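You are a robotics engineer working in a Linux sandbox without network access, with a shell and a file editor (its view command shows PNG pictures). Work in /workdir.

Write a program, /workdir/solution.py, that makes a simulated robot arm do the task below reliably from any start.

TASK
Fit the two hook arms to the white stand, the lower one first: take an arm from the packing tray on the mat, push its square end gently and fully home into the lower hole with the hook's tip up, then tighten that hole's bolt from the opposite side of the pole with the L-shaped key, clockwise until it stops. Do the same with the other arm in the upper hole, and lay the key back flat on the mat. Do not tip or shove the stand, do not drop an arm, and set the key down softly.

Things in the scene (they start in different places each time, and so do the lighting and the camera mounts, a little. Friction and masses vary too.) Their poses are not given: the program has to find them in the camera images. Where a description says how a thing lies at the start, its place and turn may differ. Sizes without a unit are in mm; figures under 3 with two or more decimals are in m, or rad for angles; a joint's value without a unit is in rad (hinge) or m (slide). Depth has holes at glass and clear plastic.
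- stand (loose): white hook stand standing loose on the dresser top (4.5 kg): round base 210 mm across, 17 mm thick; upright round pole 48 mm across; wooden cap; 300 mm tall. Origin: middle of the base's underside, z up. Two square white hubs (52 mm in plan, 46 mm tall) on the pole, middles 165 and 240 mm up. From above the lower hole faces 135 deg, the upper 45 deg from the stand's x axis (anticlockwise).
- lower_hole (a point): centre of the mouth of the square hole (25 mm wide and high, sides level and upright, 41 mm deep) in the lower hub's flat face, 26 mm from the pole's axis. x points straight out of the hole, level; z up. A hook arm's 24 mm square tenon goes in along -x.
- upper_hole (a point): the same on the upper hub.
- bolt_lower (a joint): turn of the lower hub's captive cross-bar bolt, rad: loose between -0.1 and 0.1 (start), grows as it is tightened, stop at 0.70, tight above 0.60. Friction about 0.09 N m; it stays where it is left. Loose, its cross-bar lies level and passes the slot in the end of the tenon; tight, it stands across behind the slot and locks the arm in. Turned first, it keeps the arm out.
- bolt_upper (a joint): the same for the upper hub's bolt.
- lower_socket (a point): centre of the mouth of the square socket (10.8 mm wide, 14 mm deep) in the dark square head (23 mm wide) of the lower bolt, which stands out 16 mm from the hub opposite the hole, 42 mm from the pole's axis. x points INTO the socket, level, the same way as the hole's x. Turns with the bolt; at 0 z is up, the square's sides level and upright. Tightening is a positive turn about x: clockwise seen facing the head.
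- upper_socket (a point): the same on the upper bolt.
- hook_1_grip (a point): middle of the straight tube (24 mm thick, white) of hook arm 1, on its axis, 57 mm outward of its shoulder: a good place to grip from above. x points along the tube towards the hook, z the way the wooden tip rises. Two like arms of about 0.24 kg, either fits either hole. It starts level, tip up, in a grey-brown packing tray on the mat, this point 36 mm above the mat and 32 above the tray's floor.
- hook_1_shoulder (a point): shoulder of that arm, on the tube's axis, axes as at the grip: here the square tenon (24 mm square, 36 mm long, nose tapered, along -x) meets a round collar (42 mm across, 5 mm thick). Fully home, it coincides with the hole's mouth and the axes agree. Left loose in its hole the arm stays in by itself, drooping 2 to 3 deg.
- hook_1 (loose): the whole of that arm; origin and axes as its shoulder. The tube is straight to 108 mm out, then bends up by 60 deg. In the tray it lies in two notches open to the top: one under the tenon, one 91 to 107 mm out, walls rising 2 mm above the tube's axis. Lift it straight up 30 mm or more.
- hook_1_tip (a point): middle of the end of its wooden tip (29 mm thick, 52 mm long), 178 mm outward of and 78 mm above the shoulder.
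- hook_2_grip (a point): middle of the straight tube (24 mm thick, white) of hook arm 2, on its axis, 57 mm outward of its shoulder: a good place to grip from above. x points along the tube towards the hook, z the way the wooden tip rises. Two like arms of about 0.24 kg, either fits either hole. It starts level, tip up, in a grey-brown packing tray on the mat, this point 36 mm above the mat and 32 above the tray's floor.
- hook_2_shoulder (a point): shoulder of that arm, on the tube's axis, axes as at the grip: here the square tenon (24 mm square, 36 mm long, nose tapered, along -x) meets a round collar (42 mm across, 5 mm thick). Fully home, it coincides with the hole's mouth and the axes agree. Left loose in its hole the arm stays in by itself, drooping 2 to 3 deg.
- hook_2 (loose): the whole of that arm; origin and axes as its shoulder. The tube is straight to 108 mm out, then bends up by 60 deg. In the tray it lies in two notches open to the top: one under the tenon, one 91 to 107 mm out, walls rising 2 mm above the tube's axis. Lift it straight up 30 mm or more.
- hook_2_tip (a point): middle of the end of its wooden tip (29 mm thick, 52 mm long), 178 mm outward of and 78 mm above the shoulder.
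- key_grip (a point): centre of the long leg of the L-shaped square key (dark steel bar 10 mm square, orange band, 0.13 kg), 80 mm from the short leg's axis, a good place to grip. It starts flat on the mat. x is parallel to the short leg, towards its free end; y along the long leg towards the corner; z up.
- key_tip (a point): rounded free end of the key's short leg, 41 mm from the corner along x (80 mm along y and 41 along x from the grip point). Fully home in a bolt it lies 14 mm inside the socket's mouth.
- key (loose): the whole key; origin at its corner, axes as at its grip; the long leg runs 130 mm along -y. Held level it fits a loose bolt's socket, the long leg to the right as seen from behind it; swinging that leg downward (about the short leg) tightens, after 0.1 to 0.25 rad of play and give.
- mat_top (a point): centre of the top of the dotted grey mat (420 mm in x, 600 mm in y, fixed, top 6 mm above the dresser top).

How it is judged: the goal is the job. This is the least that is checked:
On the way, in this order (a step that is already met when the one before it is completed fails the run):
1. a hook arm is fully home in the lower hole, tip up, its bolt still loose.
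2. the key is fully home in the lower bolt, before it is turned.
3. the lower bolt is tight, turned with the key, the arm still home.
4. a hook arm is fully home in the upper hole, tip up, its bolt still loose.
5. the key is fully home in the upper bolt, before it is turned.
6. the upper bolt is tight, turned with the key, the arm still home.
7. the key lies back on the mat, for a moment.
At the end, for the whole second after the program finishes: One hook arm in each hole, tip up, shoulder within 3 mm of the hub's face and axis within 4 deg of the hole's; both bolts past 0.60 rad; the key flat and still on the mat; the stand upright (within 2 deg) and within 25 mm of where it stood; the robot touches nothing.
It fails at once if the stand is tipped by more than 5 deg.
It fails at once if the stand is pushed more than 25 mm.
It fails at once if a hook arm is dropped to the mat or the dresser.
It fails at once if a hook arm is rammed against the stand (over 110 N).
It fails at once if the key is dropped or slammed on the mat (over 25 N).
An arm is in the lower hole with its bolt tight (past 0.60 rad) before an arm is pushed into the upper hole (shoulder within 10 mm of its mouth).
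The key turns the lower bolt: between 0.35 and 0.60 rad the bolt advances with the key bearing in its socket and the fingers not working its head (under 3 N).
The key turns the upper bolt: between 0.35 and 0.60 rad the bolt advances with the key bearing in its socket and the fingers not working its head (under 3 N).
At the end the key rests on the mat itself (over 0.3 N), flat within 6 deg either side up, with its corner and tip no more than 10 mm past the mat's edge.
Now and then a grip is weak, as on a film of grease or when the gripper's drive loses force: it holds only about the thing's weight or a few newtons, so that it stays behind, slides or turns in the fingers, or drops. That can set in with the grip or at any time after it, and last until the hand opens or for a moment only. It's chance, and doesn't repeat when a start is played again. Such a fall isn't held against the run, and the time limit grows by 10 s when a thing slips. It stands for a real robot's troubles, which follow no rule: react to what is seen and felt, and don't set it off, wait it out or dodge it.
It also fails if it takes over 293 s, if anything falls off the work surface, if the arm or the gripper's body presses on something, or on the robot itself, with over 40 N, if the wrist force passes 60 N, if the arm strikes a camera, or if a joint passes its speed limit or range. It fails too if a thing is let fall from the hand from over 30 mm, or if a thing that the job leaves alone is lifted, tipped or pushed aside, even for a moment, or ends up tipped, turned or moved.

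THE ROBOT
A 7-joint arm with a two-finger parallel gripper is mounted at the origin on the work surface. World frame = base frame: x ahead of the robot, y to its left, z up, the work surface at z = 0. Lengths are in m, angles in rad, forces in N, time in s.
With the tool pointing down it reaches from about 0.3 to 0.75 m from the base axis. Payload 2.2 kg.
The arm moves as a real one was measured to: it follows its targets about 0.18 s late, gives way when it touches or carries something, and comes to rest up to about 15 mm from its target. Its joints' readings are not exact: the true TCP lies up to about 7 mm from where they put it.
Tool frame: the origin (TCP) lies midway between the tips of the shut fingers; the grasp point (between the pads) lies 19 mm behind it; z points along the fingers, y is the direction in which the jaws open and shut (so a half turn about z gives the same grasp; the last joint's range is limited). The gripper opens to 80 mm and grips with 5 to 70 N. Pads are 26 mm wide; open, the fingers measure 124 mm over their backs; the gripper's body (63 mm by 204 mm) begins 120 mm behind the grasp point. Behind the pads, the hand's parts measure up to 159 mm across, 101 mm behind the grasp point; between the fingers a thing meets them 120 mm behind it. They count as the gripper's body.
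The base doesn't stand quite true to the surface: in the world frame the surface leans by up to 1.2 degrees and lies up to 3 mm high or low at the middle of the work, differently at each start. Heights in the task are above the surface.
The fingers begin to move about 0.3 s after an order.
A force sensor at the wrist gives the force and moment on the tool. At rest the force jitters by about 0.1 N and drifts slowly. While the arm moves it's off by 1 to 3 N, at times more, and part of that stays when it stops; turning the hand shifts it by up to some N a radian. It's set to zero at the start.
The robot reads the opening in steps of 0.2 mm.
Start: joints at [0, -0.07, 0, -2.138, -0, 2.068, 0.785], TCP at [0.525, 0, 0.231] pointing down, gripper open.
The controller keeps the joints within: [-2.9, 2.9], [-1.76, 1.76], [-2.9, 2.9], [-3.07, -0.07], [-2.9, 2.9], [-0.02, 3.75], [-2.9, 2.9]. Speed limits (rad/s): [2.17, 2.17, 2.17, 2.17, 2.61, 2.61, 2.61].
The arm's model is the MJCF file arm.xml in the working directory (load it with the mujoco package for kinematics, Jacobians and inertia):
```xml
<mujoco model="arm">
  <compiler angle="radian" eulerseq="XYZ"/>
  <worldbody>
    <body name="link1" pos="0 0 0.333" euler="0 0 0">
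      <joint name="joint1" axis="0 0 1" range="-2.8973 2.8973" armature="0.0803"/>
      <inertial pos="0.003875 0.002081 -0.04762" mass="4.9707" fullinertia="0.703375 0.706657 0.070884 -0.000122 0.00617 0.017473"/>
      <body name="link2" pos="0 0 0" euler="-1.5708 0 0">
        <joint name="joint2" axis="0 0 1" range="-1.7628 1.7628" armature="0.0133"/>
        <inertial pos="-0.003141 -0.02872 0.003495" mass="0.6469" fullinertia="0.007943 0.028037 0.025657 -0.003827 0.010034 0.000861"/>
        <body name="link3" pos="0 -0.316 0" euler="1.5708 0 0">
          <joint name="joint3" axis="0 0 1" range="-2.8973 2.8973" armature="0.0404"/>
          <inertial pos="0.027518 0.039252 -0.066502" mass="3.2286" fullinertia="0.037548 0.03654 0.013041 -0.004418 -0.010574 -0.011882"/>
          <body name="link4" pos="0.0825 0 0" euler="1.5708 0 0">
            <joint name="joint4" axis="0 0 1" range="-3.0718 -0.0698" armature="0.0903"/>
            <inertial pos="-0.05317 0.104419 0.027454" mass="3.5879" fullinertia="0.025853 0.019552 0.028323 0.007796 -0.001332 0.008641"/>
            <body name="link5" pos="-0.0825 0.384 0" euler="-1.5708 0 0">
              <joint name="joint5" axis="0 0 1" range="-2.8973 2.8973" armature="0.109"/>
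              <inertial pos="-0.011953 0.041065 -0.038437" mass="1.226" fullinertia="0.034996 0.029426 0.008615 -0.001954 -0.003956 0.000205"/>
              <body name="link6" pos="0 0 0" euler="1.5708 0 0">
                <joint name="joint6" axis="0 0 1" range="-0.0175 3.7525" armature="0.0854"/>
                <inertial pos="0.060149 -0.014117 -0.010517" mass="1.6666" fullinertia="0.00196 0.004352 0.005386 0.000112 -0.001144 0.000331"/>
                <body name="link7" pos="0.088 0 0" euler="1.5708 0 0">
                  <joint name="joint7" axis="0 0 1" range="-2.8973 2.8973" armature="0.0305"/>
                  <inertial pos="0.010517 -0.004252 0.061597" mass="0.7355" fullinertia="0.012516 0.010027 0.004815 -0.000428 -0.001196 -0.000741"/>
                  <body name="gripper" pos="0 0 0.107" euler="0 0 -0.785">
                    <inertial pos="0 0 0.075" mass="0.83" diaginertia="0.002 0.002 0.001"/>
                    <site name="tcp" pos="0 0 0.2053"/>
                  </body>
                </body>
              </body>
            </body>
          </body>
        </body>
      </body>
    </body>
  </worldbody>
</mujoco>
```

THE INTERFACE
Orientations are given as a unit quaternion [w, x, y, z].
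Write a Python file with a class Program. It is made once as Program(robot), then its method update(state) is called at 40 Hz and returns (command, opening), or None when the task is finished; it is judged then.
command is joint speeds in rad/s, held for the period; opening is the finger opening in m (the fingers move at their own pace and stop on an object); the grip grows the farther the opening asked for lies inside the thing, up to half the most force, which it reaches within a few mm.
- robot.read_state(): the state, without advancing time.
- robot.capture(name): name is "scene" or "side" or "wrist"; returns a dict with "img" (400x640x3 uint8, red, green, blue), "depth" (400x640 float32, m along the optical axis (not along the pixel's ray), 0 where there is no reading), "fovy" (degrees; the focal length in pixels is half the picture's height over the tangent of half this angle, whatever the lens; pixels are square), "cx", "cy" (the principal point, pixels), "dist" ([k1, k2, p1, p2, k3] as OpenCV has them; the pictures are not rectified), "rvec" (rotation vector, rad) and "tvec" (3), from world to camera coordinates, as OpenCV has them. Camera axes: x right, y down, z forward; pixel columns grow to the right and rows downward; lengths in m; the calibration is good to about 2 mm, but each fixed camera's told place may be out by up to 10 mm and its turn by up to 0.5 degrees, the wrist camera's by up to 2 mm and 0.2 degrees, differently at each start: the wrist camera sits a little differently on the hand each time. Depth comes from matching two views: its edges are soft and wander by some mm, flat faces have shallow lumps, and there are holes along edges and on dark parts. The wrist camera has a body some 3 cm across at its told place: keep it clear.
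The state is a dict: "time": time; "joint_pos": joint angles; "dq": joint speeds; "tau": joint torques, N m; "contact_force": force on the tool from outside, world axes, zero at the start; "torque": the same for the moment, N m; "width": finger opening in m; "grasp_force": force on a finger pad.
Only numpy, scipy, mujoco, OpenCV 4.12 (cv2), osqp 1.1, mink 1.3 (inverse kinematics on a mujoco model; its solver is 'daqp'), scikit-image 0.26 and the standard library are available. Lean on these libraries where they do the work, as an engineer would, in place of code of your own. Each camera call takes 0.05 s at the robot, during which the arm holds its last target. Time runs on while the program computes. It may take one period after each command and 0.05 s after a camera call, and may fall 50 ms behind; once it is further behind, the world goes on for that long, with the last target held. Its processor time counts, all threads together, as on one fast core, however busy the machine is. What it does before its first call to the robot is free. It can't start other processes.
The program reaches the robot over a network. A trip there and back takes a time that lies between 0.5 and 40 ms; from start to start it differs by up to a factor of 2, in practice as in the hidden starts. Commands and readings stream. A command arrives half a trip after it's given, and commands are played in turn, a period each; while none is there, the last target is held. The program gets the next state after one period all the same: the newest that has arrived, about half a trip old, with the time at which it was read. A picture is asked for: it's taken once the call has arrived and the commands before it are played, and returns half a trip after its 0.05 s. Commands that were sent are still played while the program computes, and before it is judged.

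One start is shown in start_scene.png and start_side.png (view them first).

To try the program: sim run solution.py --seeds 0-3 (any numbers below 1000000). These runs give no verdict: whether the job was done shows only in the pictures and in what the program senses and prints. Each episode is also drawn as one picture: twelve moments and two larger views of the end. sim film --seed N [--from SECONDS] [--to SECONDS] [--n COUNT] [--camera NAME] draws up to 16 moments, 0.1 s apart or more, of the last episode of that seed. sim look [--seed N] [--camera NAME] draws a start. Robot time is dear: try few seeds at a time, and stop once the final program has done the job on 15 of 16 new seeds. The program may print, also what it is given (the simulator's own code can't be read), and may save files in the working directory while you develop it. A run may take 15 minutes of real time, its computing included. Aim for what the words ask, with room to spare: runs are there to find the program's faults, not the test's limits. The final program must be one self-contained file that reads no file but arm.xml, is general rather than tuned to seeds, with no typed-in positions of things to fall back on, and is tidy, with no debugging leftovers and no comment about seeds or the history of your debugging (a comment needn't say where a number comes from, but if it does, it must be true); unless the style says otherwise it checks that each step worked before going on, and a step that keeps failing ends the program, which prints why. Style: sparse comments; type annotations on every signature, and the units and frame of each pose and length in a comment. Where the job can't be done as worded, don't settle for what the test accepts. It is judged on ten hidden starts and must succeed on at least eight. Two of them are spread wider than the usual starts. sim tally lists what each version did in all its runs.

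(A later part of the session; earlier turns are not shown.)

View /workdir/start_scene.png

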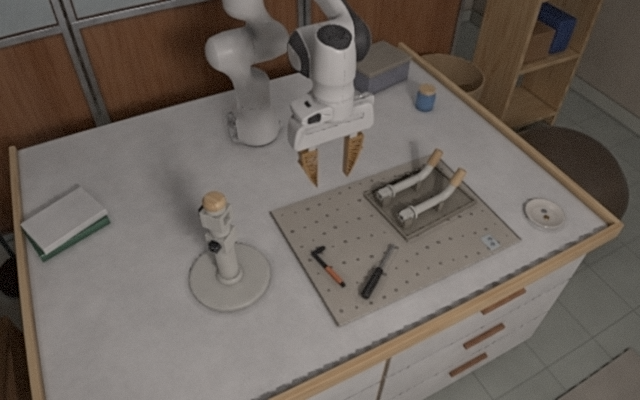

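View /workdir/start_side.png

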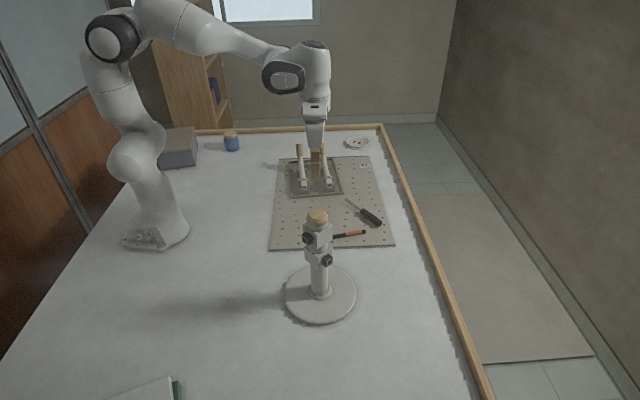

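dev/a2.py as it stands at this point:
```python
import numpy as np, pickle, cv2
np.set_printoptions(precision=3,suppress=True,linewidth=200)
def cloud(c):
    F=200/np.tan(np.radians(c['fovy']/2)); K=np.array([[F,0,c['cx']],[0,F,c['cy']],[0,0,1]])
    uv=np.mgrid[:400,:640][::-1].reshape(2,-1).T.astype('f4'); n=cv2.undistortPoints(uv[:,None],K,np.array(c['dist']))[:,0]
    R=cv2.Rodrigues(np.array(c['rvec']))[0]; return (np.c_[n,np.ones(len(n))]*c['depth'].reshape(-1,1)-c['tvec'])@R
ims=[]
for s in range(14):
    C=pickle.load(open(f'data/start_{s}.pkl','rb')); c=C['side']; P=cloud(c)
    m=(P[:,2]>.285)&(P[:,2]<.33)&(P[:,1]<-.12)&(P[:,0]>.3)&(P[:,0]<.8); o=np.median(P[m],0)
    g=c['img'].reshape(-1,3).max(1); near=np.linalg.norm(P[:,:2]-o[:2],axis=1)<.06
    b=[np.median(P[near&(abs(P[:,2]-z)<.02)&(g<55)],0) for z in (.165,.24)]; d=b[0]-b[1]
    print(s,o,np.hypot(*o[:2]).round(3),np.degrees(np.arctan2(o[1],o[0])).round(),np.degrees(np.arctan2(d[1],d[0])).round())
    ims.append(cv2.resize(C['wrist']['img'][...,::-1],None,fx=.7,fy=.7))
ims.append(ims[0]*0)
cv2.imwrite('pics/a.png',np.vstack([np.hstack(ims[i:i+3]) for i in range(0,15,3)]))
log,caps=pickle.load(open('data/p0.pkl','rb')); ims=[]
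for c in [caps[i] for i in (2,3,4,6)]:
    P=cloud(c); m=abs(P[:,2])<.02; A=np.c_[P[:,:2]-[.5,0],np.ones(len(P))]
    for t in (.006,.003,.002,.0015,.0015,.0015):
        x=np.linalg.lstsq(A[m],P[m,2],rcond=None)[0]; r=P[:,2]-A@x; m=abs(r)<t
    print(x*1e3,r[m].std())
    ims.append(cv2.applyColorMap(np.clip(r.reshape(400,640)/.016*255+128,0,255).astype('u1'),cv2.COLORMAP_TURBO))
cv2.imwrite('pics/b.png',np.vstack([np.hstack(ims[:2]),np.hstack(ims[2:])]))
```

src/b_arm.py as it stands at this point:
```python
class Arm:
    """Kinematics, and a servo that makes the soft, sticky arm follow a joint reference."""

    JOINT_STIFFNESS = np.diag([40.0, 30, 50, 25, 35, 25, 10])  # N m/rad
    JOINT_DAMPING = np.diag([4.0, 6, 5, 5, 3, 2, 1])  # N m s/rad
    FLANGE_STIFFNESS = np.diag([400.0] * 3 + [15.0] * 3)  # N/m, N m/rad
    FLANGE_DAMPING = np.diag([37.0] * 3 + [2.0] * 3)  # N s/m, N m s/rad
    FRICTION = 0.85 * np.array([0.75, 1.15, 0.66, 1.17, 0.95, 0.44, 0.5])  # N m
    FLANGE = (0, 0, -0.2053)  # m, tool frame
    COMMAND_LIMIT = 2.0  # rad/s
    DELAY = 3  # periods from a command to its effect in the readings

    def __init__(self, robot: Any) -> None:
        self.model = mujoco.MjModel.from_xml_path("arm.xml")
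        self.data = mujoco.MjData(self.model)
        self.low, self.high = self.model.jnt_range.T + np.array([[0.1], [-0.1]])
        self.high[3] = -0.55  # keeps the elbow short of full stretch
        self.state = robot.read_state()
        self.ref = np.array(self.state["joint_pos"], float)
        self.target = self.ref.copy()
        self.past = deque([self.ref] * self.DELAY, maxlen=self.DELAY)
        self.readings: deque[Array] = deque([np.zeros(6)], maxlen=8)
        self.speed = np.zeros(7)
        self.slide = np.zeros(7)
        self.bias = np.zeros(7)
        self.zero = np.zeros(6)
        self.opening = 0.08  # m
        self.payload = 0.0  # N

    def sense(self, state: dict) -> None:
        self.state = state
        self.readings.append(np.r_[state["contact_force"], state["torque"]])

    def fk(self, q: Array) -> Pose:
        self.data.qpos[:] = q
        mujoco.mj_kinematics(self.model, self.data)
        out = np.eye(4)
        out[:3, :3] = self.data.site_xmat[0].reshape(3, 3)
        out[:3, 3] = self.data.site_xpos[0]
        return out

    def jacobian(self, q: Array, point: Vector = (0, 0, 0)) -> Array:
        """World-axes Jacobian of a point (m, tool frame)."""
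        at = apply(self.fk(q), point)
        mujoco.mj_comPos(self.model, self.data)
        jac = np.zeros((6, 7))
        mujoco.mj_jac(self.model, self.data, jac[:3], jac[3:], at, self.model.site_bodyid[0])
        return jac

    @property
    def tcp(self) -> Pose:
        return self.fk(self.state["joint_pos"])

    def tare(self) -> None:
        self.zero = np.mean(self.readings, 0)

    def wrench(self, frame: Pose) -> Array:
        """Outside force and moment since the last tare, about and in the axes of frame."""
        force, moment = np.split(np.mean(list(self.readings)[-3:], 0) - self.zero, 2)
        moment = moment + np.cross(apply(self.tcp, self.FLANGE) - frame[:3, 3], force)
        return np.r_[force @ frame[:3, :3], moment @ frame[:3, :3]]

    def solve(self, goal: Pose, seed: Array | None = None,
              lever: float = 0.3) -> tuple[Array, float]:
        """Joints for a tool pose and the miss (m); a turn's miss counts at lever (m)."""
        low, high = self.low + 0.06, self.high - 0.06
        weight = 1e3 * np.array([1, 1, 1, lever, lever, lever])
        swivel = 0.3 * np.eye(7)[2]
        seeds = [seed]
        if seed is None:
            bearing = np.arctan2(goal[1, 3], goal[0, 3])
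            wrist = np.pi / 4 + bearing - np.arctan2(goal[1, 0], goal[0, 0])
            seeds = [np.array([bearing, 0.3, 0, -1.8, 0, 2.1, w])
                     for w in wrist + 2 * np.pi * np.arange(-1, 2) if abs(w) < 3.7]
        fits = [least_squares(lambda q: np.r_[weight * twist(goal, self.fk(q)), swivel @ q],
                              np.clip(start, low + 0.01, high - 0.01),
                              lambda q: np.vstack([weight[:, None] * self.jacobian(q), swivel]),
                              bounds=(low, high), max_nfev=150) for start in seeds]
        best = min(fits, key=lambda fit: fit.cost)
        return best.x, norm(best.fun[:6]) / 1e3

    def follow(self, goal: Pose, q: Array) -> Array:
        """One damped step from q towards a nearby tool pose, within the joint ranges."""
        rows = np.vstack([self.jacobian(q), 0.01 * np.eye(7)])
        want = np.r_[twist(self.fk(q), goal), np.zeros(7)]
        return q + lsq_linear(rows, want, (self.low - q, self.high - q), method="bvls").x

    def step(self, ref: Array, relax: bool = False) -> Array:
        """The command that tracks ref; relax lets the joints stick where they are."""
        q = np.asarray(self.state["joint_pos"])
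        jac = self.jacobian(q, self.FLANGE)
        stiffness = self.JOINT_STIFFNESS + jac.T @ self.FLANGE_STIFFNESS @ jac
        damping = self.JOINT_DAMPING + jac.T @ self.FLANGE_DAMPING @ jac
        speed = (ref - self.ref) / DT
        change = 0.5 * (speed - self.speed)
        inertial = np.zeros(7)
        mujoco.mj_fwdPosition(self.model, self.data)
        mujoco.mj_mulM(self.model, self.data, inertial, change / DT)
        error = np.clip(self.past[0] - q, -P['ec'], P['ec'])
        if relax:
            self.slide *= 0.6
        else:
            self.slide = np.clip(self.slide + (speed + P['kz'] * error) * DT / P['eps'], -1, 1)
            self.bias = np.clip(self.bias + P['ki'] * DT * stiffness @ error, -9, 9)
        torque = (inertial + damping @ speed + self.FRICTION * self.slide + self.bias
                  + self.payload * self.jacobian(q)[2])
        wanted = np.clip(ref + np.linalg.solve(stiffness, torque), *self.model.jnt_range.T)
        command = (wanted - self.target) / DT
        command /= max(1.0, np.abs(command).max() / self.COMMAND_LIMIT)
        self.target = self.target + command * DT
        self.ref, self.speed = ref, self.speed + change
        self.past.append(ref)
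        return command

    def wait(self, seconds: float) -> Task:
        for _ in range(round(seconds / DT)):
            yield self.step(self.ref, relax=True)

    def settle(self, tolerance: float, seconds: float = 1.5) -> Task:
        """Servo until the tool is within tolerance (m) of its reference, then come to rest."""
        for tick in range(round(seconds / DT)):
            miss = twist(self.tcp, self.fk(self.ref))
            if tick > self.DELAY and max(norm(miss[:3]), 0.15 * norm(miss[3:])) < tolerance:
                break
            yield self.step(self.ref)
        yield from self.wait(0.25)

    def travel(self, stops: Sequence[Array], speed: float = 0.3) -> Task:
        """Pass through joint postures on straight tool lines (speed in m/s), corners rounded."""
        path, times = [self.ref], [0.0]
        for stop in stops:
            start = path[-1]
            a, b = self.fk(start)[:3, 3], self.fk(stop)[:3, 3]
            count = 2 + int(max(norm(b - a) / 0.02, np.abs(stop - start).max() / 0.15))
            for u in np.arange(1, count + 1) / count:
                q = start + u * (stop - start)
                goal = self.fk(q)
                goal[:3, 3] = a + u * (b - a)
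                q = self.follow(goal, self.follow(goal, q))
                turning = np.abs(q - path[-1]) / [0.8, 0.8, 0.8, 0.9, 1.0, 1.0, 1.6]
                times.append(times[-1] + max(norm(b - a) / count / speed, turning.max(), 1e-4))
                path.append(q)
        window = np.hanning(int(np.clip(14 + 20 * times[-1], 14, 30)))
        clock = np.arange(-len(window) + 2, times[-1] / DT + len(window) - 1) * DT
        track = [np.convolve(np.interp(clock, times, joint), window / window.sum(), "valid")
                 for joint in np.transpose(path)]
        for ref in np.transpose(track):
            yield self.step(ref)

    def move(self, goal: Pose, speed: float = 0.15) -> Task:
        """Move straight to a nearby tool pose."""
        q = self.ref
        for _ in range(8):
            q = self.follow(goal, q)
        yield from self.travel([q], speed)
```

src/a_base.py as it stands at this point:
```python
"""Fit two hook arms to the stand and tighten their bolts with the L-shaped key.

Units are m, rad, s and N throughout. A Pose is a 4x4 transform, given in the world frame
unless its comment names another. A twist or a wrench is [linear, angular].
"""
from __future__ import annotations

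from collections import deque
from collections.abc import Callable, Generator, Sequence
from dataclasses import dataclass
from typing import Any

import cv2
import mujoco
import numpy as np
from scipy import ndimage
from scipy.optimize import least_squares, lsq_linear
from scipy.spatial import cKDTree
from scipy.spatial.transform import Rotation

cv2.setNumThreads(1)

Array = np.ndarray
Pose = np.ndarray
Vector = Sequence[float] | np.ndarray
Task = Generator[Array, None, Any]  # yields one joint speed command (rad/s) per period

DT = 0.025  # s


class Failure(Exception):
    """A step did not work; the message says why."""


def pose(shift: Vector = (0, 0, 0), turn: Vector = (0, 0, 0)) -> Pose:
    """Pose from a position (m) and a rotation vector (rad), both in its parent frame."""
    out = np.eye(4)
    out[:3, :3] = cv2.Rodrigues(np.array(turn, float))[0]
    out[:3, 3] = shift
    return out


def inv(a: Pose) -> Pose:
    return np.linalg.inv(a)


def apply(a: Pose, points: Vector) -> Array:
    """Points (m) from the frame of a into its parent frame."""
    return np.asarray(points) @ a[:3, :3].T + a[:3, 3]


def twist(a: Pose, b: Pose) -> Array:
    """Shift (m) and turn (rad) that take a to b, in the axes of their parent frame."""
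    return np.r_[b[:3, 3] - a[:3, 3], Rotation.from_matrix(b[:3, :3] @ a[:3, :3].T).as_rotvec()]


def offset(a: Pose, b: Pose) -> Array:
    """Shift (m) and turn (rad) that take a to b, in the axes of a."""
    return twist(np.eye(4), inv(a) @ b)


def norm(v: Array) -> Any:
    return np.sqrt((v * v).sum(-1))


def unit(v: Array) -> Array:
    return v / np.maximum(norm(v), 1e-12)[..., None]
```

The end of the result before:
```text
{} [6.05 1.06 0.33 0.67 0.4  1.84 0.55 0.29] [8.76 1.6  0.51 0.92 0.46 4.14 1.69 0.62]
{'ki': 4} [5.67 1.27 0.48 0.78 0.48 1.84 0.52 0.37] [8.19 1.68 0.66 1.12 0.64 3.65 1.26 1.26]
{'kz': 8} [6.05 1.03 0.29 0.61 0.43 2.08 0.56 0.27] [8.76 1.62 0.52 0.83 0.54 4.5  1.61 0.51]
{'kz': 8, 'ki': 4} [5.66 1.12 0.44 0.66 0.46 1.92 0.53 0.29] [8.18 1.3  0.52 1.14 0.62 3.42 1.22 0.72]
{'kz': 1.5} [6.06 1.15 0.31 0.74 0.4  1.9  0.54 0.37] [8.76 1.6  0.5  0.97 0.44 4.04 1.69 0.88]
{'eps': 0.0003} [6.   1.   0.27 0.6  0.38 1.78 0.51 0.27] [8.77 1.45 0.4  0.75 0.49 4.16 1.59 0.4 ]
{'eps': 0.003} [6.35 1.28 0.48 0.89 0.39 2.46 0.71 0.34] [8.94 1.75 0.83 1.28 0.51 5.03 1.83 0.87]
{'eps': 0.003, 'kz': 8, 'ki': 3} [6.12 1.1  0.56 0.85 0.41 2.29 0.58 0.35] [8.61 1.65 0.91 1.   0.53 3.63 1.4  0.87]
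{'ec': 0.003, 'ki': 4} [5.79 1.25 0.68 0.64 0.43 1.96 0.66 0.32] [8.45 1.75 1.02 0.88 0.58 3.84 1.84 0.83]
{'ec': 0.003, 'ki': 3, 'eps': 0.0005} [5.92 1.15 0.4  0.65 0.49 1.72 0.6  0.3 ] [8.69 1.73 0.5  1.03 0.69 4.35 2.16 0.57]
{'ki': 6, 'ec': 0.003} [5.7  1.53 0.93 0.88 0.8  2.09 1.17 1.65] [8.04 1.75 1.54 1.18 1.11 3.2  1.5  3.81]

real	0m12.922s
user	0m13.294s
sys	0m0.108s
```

```bash
cd /workdir; sed -i "s/-P\['ec'\], P\['ec'\]/-0.006, 0.006/; s/P\['kz'\]/5/; s/P\['eps'\]/6e-4/; s/P\['ki'\]/2.5/" src/b_arm.py
cat > dev/a3.py <<'E'
exec(open('dev/a2.py').read().split('ims=[]')[0])
import mujoco
m=mujoco.MjModel.from_xml_path('arm.xml'); d=mujoco.MjData(m); d.qpos[:]=pickle.load(open('data/p0.pkl','rb'))[0][0][0]['joint_pos']; mujoco.mj_kinematics(m,d)
p,R=d.site_xpos[0],d.site_xmat[0].reshape(3,3)
for s in range(14):
    c=pickle.load(open(f'data/start_{s}.pkl','rb'))['wrist']; P=(cloud(c)-p)@R*1e3; o=[]
    for sg in (1,-1):
        k=(abs(P[:,0])<7)&(P[:,2]>-70)&(P[:,2]<-10)&(abs(P[:,1]*sg-40)<8); o.append(np.median(P[k,1]))
        k=(abs(P[:,0]-13)<8)&(P[:,2]>-95)&(P[:,2]<-85)&(abs(P[:,1]*sg-48)<4); o.append(np.median(P[k,0]))
        k=(abs(P[:,0])<10)&(P[:,2]>-20)&(P[:,2]<20)&(abs(P[:,1]*sg-40)<6); o.append(np.percentile(P[k,2],90))
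    hsv=cv2.cvtColor(c['img'],cv2.COLOR_RGB2HSV).reshape(-1,3); W=cloud(c); sat=hsv[:,1]>70
    print(s,np.array(o),np.median(hsv[sat&(W[:,2]<.03)&(abs(W[:,1])<.15)],0),np.median(hsv[sat&(W[:,2]>.06)&(W[:,2]<.14)],0),np.median(hsv[sat&(W[:,2]>.2)],0))
    if s==1:
        im=np.zeros((700,1400,3),'u1'); k=(P[:,2]<20)&(P[:,2]>-120)&(abs(P[:,1])<90); Q=P[k]; C=c['img'].reshape(-1,3)[k][:,::-1]
        im[((Q[:,2]+120)*5).astype(int),(Q[:,1]*5+450).astype(int)]=C; im[((Q[:,2]+120)*5).astype(int),np.clip(Q[:,0]*5+1150,0,1399).astype(int)]=C; cv2.imwrite('pics/a.png',cv2.dilate(im,None))
log,caps=pickle.load(open('data/p0.pkl','rb')); I=caps[3]['img'][...,::-1]
cv2.imwrite('pics/b.png',cv2.resize(np.hstack([I[70:290,:160],I[70:290,270:370]]),None,fx=5,fy=5,interpolation=cv2.INTER_CUBIC))
E
python dev/a3.py 2>/dev/null
```

View /workdir/pics/a.png

View /workdir/pics/b.png

```text
0 [ 41.274  10.54   -4.866 -38.888  10.519   2.209] [ 10. 122. 148.] [ 13.  92. 138.] [ 15. 118. 125.]
1 [ 39.153  10.893  -3.351 -40.889  10.886   5.182] [  8. 107. 163.] [ 15.  86. 173.] [ 14. 103. 100.]
2 [ 40.922  10.032  -3.85  -39.442  10.039  -0.249] [ 10.  120.5 156.5] [ 15.  89. 157.] [ 15. 116. 132.]
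3 [ 40.759  11.596  -2.936 -39.657  11.79    3.253] [  9. 120. 141.] [ 14.  88. 141.] [ 15. 118. 118.]
4 [ 40.736  12.192  -2.315 -39.657  11.848   4.885] [  8. 115. 150.] [ 13.  92. 129.] [ 15. 115. 124.]
5 [ 41.316  12.844  -2.916 -39.123  13.055  13.093] [  8. 125. 147.] [ 15.  84. 152.] [ 15.  114.5 115. ]
6 [ 41.19   11.63   -5.731 -39.038  11.34    0.148] [ 10. 121. 145.] [ 13.  92. 113.] [ 15. 119. 129.]
7 [ 40.076  11.666  -4.121 -39.955  11.791   1.702] [ 10. 121. 138.] [ 15.  91. 131.] [ 16. 115. 111.]
8 [ 39.694  11.185  -4.496 -40.258  11.237   1.342] [ 10.  121.  132.5] [ 14.  91. 129.] [ 15. 116. 114.]
9 [ 41.633  11.436  -3.735 -38.906  11.197   1.87 ] [  9. 111. 147.] [ 13.  92. 136.] [ 15. 114. 121.]
10 [ 39.461  10.591  -2.687 -40.989  10.268  -2.584] [  9. 119. 157.] [ 14.  98. 157.] [ 15. 120. 139.]
11 [ 41.444  10.018  -3.09  -39.145   9.986   3.758] [  8. 126. 139.] [ 13.  91. 152.] [ 15. 117. 116.]
12 [ 40.74   11.831  -4.055 -39.934  11.97    1.977] [ 10. 121. 154.] [ 14.  88. 148.] [ 15. 111. 121.]
13 [ 41.702  11.506  -4.631 -38.443  11.254   8.116] [  9. 116. 154.] [ 14.  89. 153.] [ 15. 112. 126.]
```

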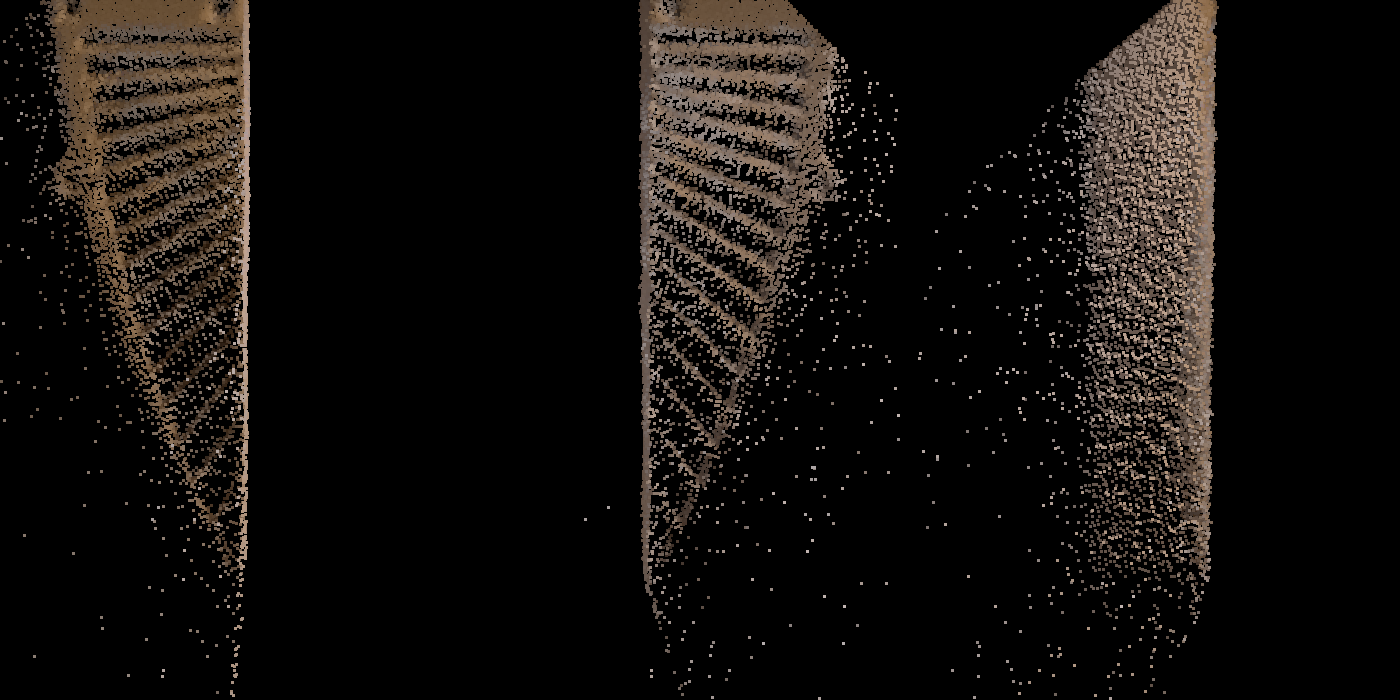

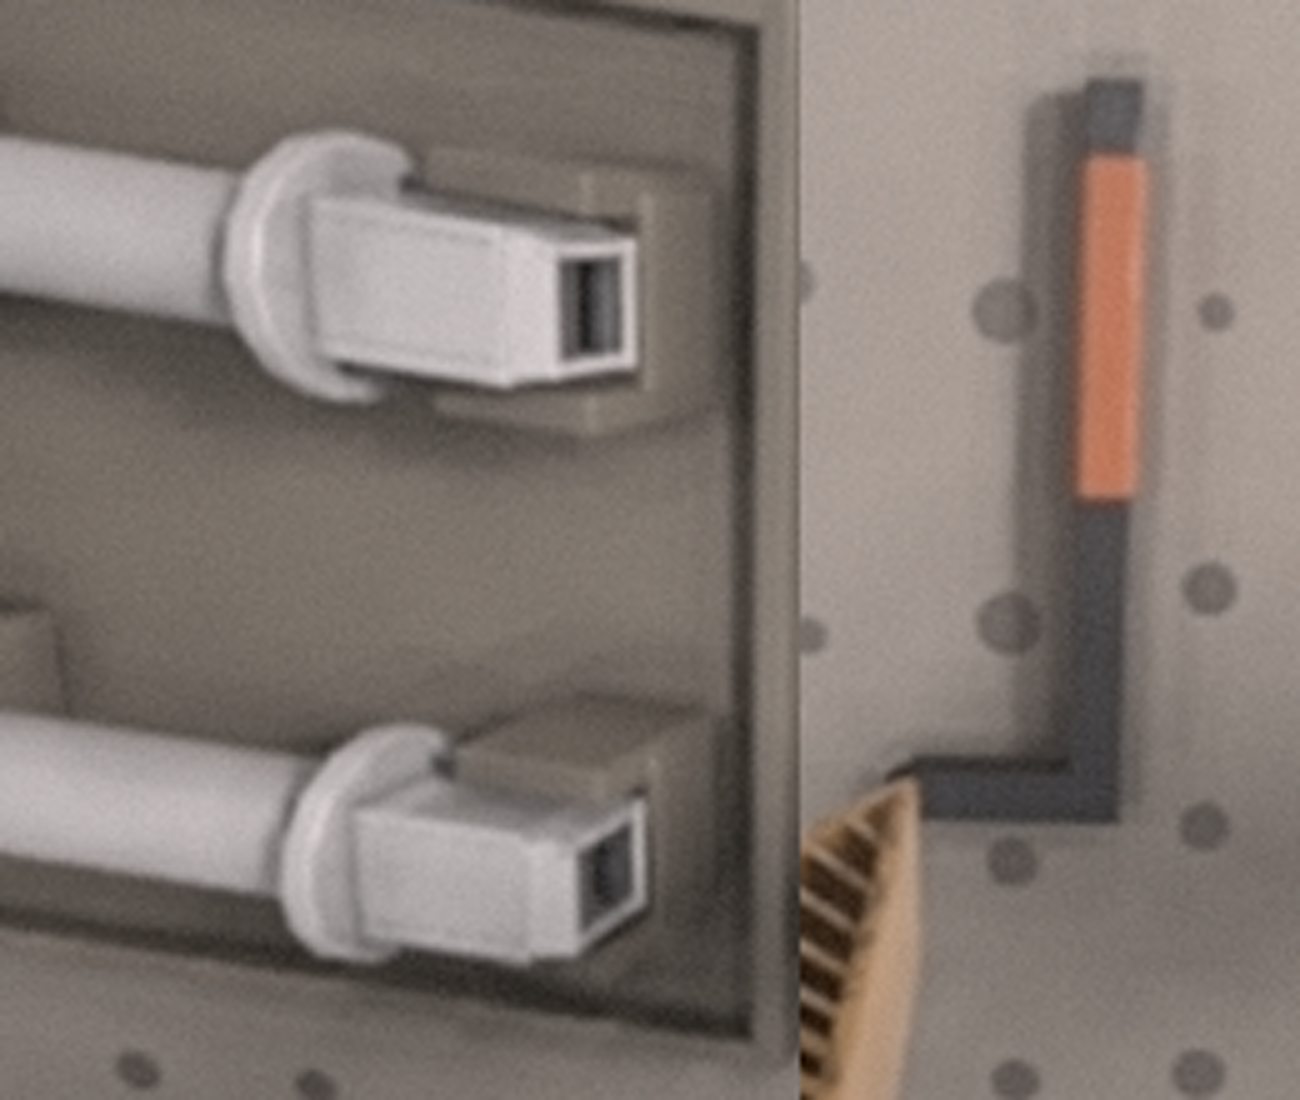

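```bash
cd /workdir; cat > src/c_vision.py <<'E'
@dataclass
class Bar:
    """A square or round bar along the x axis of its frame, from 0 to length. Lengths in m."""

    frame: Pose  # in the frame of the shape it belongs to
    length: float
    half: float  # half width at the start
    square: bool = False
    taper: float = 0.0  # half width lost over the length

    def distance(self, points: Array) -> Array:
        x, y, z = ((points - self.frame[:3, 3]) @ self.frame[:3, :3]).T
        across = np.maximum(abs(y), abs(z)) if self.square else np.sqrt(y * y + z * z)
        across = across - self.half + self.taper * np.clip(x / self.length, 0, 1)
        return np.maximum(across, abs(x - self.length / 2) - self.length / 2)

    def outline(self, eye: Array) -> tuple[Array, Array]:
        """Points (m, shape frame) and directions along the edges seen from eye."""
        lines = []
        if self.square:
            corners = np.array([[1, 1], [-1, 1], [-1, -1], [1, -1]])
            rims = [np.linspace(a, b, 3 + int(self.half / 0.001))[1:-1]
                    for a, b in zip(corners, np.roll(corners, 1, 0))]
        else:
            _, y, z = apply(inv(self.frame), eye)
            grazing = np.arccos(min(1.0, self.half / max(np.hypot(y, z), 1e-6)))
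            angles = np.arctan2(z, y) + np.array([grazing, -grazing])
            corners = np.c_[np.cos(angles), np.sin(angles)]
            angles = np.linspace(0, 2 * np.pi, 48)
            rims = [np.c_[np.cos(angles), np.sin(angles)]]
        u = np.linspace(0, 1, 2 + int(self.length / 0.002))[:, None]
        lines += [np.c_[u * self.length, (self.half - u * self.taper) * c] for c in corners]
        for x, half in ((0, self.half), (self.length, self.half - self.taper)):
            lines += [np.c_[np.full(len(rim), x), half * rim] for rim in rims]
        points = np.vstack([(line[1:] + line[:-1]) / 2 for line in lines])
        along = np.vstack([np.diff(line, axis=0) for line in lines])
        return apply(self.frame, points), unit(along) @ self.frame[:3, :3].T


class Shape:
    """Solid bars less hollow ones; rough bars fill space, but their edges are not trusted."""

    def __init__(self, solid: Sequence[Bar], hollow: Sequence[Bar] = (),
                 rough: Sequence[Bar] = ()) -> None:
        self.filled, self.hollow, self.edged = [*solid, *rough], hollow, [*solid, *hollow]
        rng = np.random.default_rng(0)
        points = np.vstack([
            apply(b.frame, rng.uniform((0, -b.half, -b.half), (b.length, b.half, b.half),
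                                       (20 + int(4000 * b.length), 3))) for b in self.filled])
        for _ in range(4):
            gap, self.normals = self.field(points)
            points = points - gap[:, None] * self.normals
        self.skin = points  # m, shape frame

    def distance(self, points: Array) -> Array:
        gap = np.min([bar.distance(points) for bar in self.filled], 0)
        return np.max([gap] + [-bar.distance(points) for bar in self.hollow], 0)

    def field(self, points: Array) -> tuple[Array, Array]:
        """Signed distance (m) and outward normal at points in the shape's frame."""
        probes = points + 1e-5 * np.eye(4, 3)[:, None]
        gaps = self.distance(probes.reshape(-1, 3)).reshape(4, -1)
        return gaps[3], unit((gaps[:3] - gaps[3]).T)

    def outline(self, eye: Array) -> tuple[Array, Array]:
        """The edge points and directions that the shape itself does not hide from eye."""
        points, along = map(np.vstack, zip(*(bar.outline(eye) for bar in self.edged)))
        keep = abs(self.distance(points)) < 2e-4
        points, along = points[keep], along[keep]
        rays = points + np.geomspace(0.0015, 0.2, 22)[:, None, None] * unit(eye - points)
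        keep = self.distance(rays.reshape(-1, 3)).reshape(len(rays), -1).min(0) > -1e-4
        return points[keep], along[keep]


UPWARDS = (0, -np.pi / 2, 0)  # rad, turns a bar's axis to z
# Stand frame: middle of each hub, x out of its hole.
HUBS = (pose((0, 0, 0.165), (0, 0, 0.75 * np.pi)), pose((0, 0, 0.240), (0, 0, 0.25 * np.pi)))
HOLE = pose((0.026, 0, 0))  # hub frame: mouth of the hole
SOCKET = pose((-0.042, 0, 0))  # hub frame: mouth of the bolt's socket


def hook_shape() -> Shape:
    bend_radius, bend = 0.0432, np.pi / 3
    centre = pose((0.108, 0, bend_radius))
    arc = [centre @ pose(turn=(0, -a, 0)) @ pose((-0.0065, 0, -bend_radius))
           for a in bend * (np.arange(4) + 0.5) / 4]
    tip = pose((0.178, 0, 0.078), (0, -bend, 0))
    return Shape(
        [Bar(pose((-0.028, 0, 0)), 0.028, 0.012, True),
         Bar(pose((-0.028, 0, 0), (0, 0, np.pi)), 0.008, 0.012, True, 0.0025),
         Bar(pose(), 0.005, 0.021), Bar(pose((0.005, 0, 0)), 0.103, 0.012)],
        rough=[*(Bar(frame, 0.013, 0.012) for frame in arc),
               Bar(tip @ pose((-0.066, 0, 0)), 0.014, 0.012),
               Bar(tip @ pose((-0.052, 0, 0)), 0.052, 0.0145)])


def stand_shape(bolts: Sequence[float]) -> Shape:
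    """The stand with its bolt heads at the given turns (rad)."""
    return Shape(
        [Bar(pose((0, 0, 0.03), UPWARDS), 0.25, 0.024),
         *(Bar(hub @ pose((0, 0, -0.023), UPWARDS), 0.046, 0.026, True) for hub in HUBS)],
        [Bar(hub @ HOLE @ pose((-0.041, 0, 0)), 0.0411, 0.0125, True) for hub in HUBS],
        [Bar(pose(turn=UPWARDS), 0.017, 0.105), Bar(pose((0, 0, 0.017), UPWARDS), 0.013, 0.032),
         Bar(pose((0, 0, 0.28), UPWARDS), 0.02, 0.026),
         *(Bar(hub @ SOCKET @ pose(turn=(turn, 0, 0)), 0.016, 0.0115, True)
           for hub, turn in zip(HUBS, bolts))])


HOOK = hook_shape()
KEY = Shape([Bar(pose((0, 0.005, 0), (0, 0, -np.pi / 2)), 0.135, 0.005, True),
             Bar(pose((-0.005, 0, 0)), 0.041, 0.005, True)],
            rough=[Bar(pose((0.036, 0, 0)), 0.005, 0.005, False, 0.003)])
HEAD = Shape([Bar(pose(), 0.016, 0.0115, True)],
             [Bar(pose((-0.0001, 0, 0)), 0.014, 0.0054, True)])  # socket frame


class View:
    """One picture with its depth as world points (m)."""

    rays_of_lens: dict[tuple, Array] = {}

    def __init__(self, shot: dict, shift: Vector = (0, 0, 0)) -> None:
        """shift (m, camera frame) corrects the camera's told place."""
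        self.image, self.depth = shot["img"], shot["depth"]
        rows, columns = self.depth.shape
        self.focal = rows / 2 / np.tan(np.radians(shot["fovy"]) / 2)
        self.matrix = np.array([[self.focal, 0, shot["cx"]], [0, self.focal, shot["cy"]],
                                [0, 0, 1]])
        self.dist = np.array(shot["dist"], float)
        self.camera = inv(pose(np.ravel(shot["tvec"]), shot["rvec"])) @ pose(shift)
        lens = (*self.matrix.ravel(), *self.dist)
        if lens not in self.rays_of_lens:
            pixels = np.mgrid[:rows, :columns][::-1].reshape(2, -1).T.astype(np.float32)
            flat = cv2.undistortPoints(pixels[:, None], self.matrix, self.dist)
            self.rays_of_lens[lens] = np.dstack([flat.reshape(rows, columns, 2),
                                                 np.ones((rows, columns))])
        self.points = apply(self.camera, self.rays_of_lens[lens] * self.depth[..., None])
        self.valid = self.depth > 0
        self.clear = np.ones_like(self.valid)
        self.smooth_depth = cv2.medianBlur(self.depth, 3)
        self.shade = cv2.GaussianBlur(np.log(self.image.mean(2, np.float32) + 25), (0, 0), 0.6)

    def mask_fingers(self, tool: Pose, width: float) -> None:
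        x, y, z = np.moveaxis(apply(inv(tool), self.points), 2, 0)
        back = abs(y) - width / 2
        finger = (abs(x) < 0.017) & (z < 0.002) & (back > -0.002) & (back < 0.008 - 0.45 * z)
        self.clear = cv2.dilate(np.uint8(finger & self.valid), np.ones((7, 7), np.uint8)) == 0
        self.valid &= self.clear

    def project(self, points: Array) -> tuple[Array, Array]:
        """Pixels (column, row) and depths (m) of world points."""
        local = apply(inv(self.camera), points)
        flat = np.clip(local / np.maximum(local[:, 2:], 0.01), (-1.5, -1.5, 1), 1.5)
        pixels = cv2.projectPoints(flat, np.zeros(3), np.zeros(3), self.matrix, self.dist)[0]
        return pixels[:, 0], local[:, 2]

    @staticmethod
    def sample(layer: Array, pixels: Array, order: int = 0) -> Array:
        return ndimage.map_coordinates(layer, [pixels[..., 1], pixels[..., 0]], order=order)

    def around(self, shape: Shape, at: Pose, margin: float, most: int) -> Array:
        """Up to most world points within margin (m) of the shape."""
        points = self.points[self.valid]
        local = apply(inv(at), points)
        inside = ((local > shape.skin.min(0) - margin)
                  & (local < shape.skin.max(0) + margin)).all(1)
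        points = points[inside][shape.distance(local[inside]) < margin]
        return points[::1 + len(points) // most]

    def support(self, shape: Shape, at: Pose) -> tuple[float, float]:
        """Shares of the shape's near side that the depth confirms, and that it sees through."""
        skin = apply(at, shape.skin)
        facing = (shape.normals @ at[:3, :3].T * unit(self.camera[:3, 3] - skin)).sum(1) > 0.5
        if not facing.any():
            return 0.0, 0.0
        pixels, depth = self.project(skin[facing])
        read = self.sample(self.smooth_depth, pixels)
        tolerance = 0.003 + 0.008 * depth
        return np.mean(abs(read - depth) < tolerance), np.mean(read - depth > tolerance)

    def find_edges(self, points: Array, along: Array, reach: float) -> tuple[Array, ...]:
        """For model edge points: distance (m) to the picture's edge within reach (pixels),
        the world direction of that distance, and how far the match is trusted (0 to 1)."""
        pixels, depth = self.project(points)
        across = unit(np.cross(along, points - self.camera[:3, 3]))
        tangent = unit(self.project(points + 1e-4 * along)[0] - pixels)
        normal = tangent[:, ::-1] * (1, -1)
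        scale = ((self.project(points + 1e-4 * across)[0] - pixels) * normal).sum(1) / 1e-4
        steps = np.arange(-reach - 1, reach + 1.01, 0.5)
        grid = (pixels[:, None, None] + steps[:, None, None] * normal[:, None, None]
                + np.arange(-1, 2)[:, None] * tangent[:, None, None])
        profile = self.sample(self.shade, grid, 1).mean(2)
        slope = abs(profile[:, 2:] - profile[:, :-2])
        before, middle, after = slope[:, :-2], slope[:, 1:-1], slope[:, 2:]
        places = steps[2:-2] + 0.25 * (after - before) / np.maximum(
            2 * middle - before - after, 1e-6)
        peaks = np.where((middle >= before) & (middle > after), middle, 0)
        best = (np.minimum(peaks, 0.1) * np.exp(-(steps[2:-2] / reach) ** 2)).argmax(1)
        pick = np.arange(len(points)), best
        read = self.sample(self.smooth_depth, pixels)
        seen = (self.sample(self.clear, grid[:, ::4, 1]).all(1) & (abs(scale) > 1)
                & ((read == 0) | (read > depth - 0.012)))
        trust = seen * np.clip((peaks[pick] - 0.015) / 0.04, 0, 1)
        return np.where(trust > 0, places[pick], 0) / np.where(seen, scale, 1), across, trust

    def fit(self, shape: Shape, guess: Pose, spread: Vector, pivot: Vector = (0, 0, 0),
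            gate: float = 0.012) -> Pose:
        """Refine a pose on depth and picture edges. spread (m, rad, shape axes) says how well
        the guess is known about pivot (m, shape frame); gate (m) how far off it may be."""
        cloud = self.around(shape, guess, gate, 1500)
        prior = np.diag(np.array(spread, float) ** -2)
        centre, at = pose(pivot), guess
        for turn in range(14):
            eye, local = apply(inv(at), self.camera[:3, 3]), apply(inv(at), cloud)
            gap, normal = shape.field(local)
            width = max(0.0025, 1.5 * gate * 0.72 ** turn)
            facing = (normal * unit(eye - local)).sum(1) > 0.2
            weight = facing * np.clip(1 - (gap / width) ** 2, 0, 1) ** 2 / 0.002 ** 2
            if turn == 7:
                outline, along = shape.outline(eye)
            if turn >= 7 and len(outline):
                miss, across, trust = self.find_edges(apply(at, outline), along @ at[:3, :3].T,
                                                      4.0 if turn < 10 else 2.0)
                width = 0.0015 if turn < 10 else 0.0006
                local, gap = np.vstack([local, outline]), np.r_[gap, miss]
                normal = np.vstack([normal, across @ at[:3, :3]])
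                weight = np.r_[weight, trust / (1 + (miss / width) ** 2) / 0.0007 ** 2]
            rows = np.c_[normal, np.cross(local - pivot, normal)]
            change = np.linalg.solve(
                rows.T @ (weight[:, None] * rows) + prior,
                rows.T @ (weight * gap) + prior @ offset(at @ centre, guess @ centre))
            at = at @ centre @ pose(change[:3], change[3:]) @ inv(centre)
        return at

    def best_guesses(self, shape: Shape, guesses: Sequence[Pose], count: int) -> list[Pose]:
        """The guesses whose near side lies closest to the seen points."""
        points = self.points[::2, ::2][self.valid[::2, ::2]]
        skin, normals = shape.skin[::6], shape.normals[::6]
        placed = np.array([apply(guess, skin) for guess in guesses])
        inside = ((points > placed.min((0, 1)) - 0.01)
                  & (points < placed.max((0, 1)) + 0.01)).all(1)
        gaps = cKDTree(points[inside]).query(placed, distance_upper_bound=0.012)[0]
        turned = np.array([normals @ guess[:3, :3].T for guess in guesses])
        facing = (turned * unit(self.camera[:3, 3] - placed)).sum(2) > 0.4
        closeness = (facing * np.maximum(0.012 - gaps, 0)).sum(1) / (facing.sum(1) + 1)
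        return [guesses[i] for i in np.argsort(-closeness)[:count]]

    def warm_spots(self) -> list[Array]:
        """World points (m) of each orange or wooden patch, the largest first."""
        hue, saturation, value = cv2.split(
            cv2.cvtColor(cv2.blur(self.image, (3, 3)), cv2.COLOR_RGB2HSV))
        warm = np.uint8((hue < 24) & (saturation > 62) & (value > 55) & self.clear)
        count, labels = cv2.connectedComponents(cv2.erode(warm, np.ones((3, 3), np.uint8)))
        sizes = np.bincount(labels[self.valid], minlength=count)
        return [self.points[(labels == i) & self.valid]
                for i in np.argsort(-sizes) if i and sizes[i] > 20]


def find_surface(view: View) -> Pose:
    """Frame on the dresser top below the robot's base, from a view of both it and the mat."""
    points = np.where(view.valid[..., None], view.points, np.nan)[::8, ::8]
    points[~(abs(points[..., 2]) < 0.03)] = np.nan
    spans = np.vstack([(points[5:] - points[:-5]).reshape(-1, 3),
                       (points[:, 5:] - points[:, :-5]).reshape(-1, 3)])
    spans = spans[np.isfinite(spans[:, 2])]
    slope = least_squares(lambda s: (spans[:, :2] @ s - spans[:, 2]) / 0.001, np.zeros(2),
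                          loss="arctan").x
    heights = (points @ np.r_[-slope, 1]).ravel()
    levels = np.arange(-0.03, 0.03, 0.0002)
    counts = [np.nansum(np.exp(-((heights - levels[:, None] - rise) / 0.001) ** 2), 1)
              for rise in (0, MAT)]
    return pose((0, 0, levels[np.argmax(counts[0] * counts[1])]), (slope[1], -slope[0], 0))


E
sed -i 's|^DT = 0.025  # s|DT = 0.025  # s\nMAT = 0.006  # m, top of the mat above the dresser top|' src/a_base.py
cat > dev/lib.py <<'E'
import pickle,time,sys,glob,os
exec(''.join(open(f).read() for f in sorted(glob.glob('src/*.py'))))
np.set_printoptions(precision=2,suppress=True,linewidth=200)
def draw(v,items,z=2):
    im=cv2.resize(v.image[...,::-1],None,fx=z,fy=z,interpolation=cv2.INTER_CUBIC)
    for sh,at in items:
        sv=sh.edged; sh.edged=[*sh.filled,*sh.hollow]
        o,a=sh.outline(apply(inv(at),v.camera[:3,3])); sh.edged=sv
        for u in v.project(apply(at,o))[0]: cv2.circle(im,tuple(np.round((u+.5)*z-.5).astype(int)),1 if z>2 else 0,(0,255,0),-1)
    return im
def fmt(X):
    t=twist(np.eye(4),X); return np.r_[t[:3]*1e3,np.degrees(t[3:])]
E
cat > dev/t1.py <<'E'
exec(open('dev/lib.py').read())
log,caps=pickle.load(open('data/p0.pkl','rb')); ims=[]
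class R: read_state=lambda s:log[0][0]
arm=Arm(R())
def V(i):
    v=View(caps[i]); v.mask_fingers(arm.fk(caps[i]['st']['joint_pos']),caps[i]['st']['width']); return v
S=find_surface(V(2)); print(fmt(S),fmt(find_surface(V(4))),fmt(find_surface(V(6))))
v=V(4); items=[]
for sp in v.warm_spots():
    c=apply(inv(S),np.median(sp,0)); t=time.time()
    sh,an=(HOOK,(.165,0,.066)) if c[2]>.03 else (KEY,(0,-.086,.005))
    g=v.best_guesses(sh,[S@pose(c,(0,0,a))@pose(-np.array(an)) for a in np.arange(0,6.28,.1)],1)[0]; t1=time.time()
    X=v.fit(sh,g,[.02]*3+[.02,.02,.2]); print(len(sp),c,fmt(X),v.support(sh,X),t1-t,time.time()-t1); items.append((sh,X))
ims.append(draw(v,items))
for i in (2,3,5,6):
    v=V(i); it=[(sh,v.fit(sh,g,[.02]*3+[.02,.02,.2])) for sh,g in items]
    for sh,X in it: print(i,fmt(X),v.support(sh,X))
ST=stand_shape([0,0]); c=apply(inv(S),np.median(v.warm_spots()[0],0)); c[2]=0
X=v.fit(ST,S@pose(c),[.02]*3+[.01,.01,.2]); print(fmt(X),v.support(ST,X)); ims.append(draw(v,it+[(ST,X)]))
print(fmt(V(2).fit(ST,X,[.02]*3+[.01,.01,.2])))
cv2.imwrite('pics/a.png',np.vstack(ims))
E
python dev/t1.py
```

View /workdir/pics/a.png

```text
[ 0.    0.    6.8  -0.26  0.35  0.  ] [0.   0.   6.   0.05 0.3  0.  ] [ 0.    0.    6.8  -0.65  0.55  0.  ]
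9095 [0.88 0.24 0.02] [ 888.47  157.78   21.72    3.27   -0.22 -179.27] (np.float64(0.8870967741935484), np.float64(0.11290322580645161)) 0.010991096496582031 0.031009435653686523
1059 [0.51 0.4  0.11] [479.71 240.59  45.89  -0.08   0.44  80.72] (np.float64(0.9798657718120806), np.float64(0.010067114093959731)) 0.010020971298217773 0.0427548885345459
680 [0.57 0.02 0.02] [479.39  29.79  14.22   0.73  -1.83  90.36] (np.float64(0.2914285714285714), np.float64(0.7085714285714285)) 0.0111541748046875 0.03074049949645996
2 [ 888.47  157.78   21.72    3.27   -0.22 -179.27] (np.float64(0.0), np.float64(0.0))
2 [475.6  236.32  44.77  -0.05   0.37  81.12] (np.float64(0.8442906574394463), np.float64(0.01384083044982699))
2 [484.86  30.72   4.49   1.26  -1.08  89.78] (np.float64(1.0), np.float64(0.0))
3 [ 888.47  157.78   21.72    3.27   -0.22 -179.27] (np.float64(0.0), np.float64(0.0))
3 [476.93 236.32  44.23   0.73   0.91  84.38] (np.float64(0.2935323383084577), np.float64(0.012437810945273632))
3 [494.78  30.68  23.77   0.54  -1.9   90.18] (np.float64(0.0), np.float64(1.0))
5 [ 888.47  157.78   21.72    3.27   -0.22 -179.27] (np.float64(0.0), np.float64(0.0))
5 [474.49 236.22  44.89   0.92   1.66  80.92] (np.float64(0.5188916876574308), np.float64(0.010075566750629723))
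5 [474.17  16.31  14.63   1.93  -1.95  90.27] (np.float64(0.9408284023668639), np.float64(0.05917159763313609))
6 [ 888.47  157.78   21.72    3.27   -0.22 -179.27] (np.float64(0.0), np.float64(0.0))
6 [471.68 230.91  41.46  -0.46  -0.42  82.18] (np.float64(0.285), np.float64(0.01))
6 [481.38  18.13  19.07  -0.72  -1.07  90.83] (np.float64(0.0), np.float64(1.0))
[ 299.75 -793.07    6.6    -0.46    0.18    0.1 ] (np.float64(0.029885057471264367), np.float64(0.23908045977011494))
[ 299.75 -793.07    6.6    -0.46    0.18    0.1 ]
```

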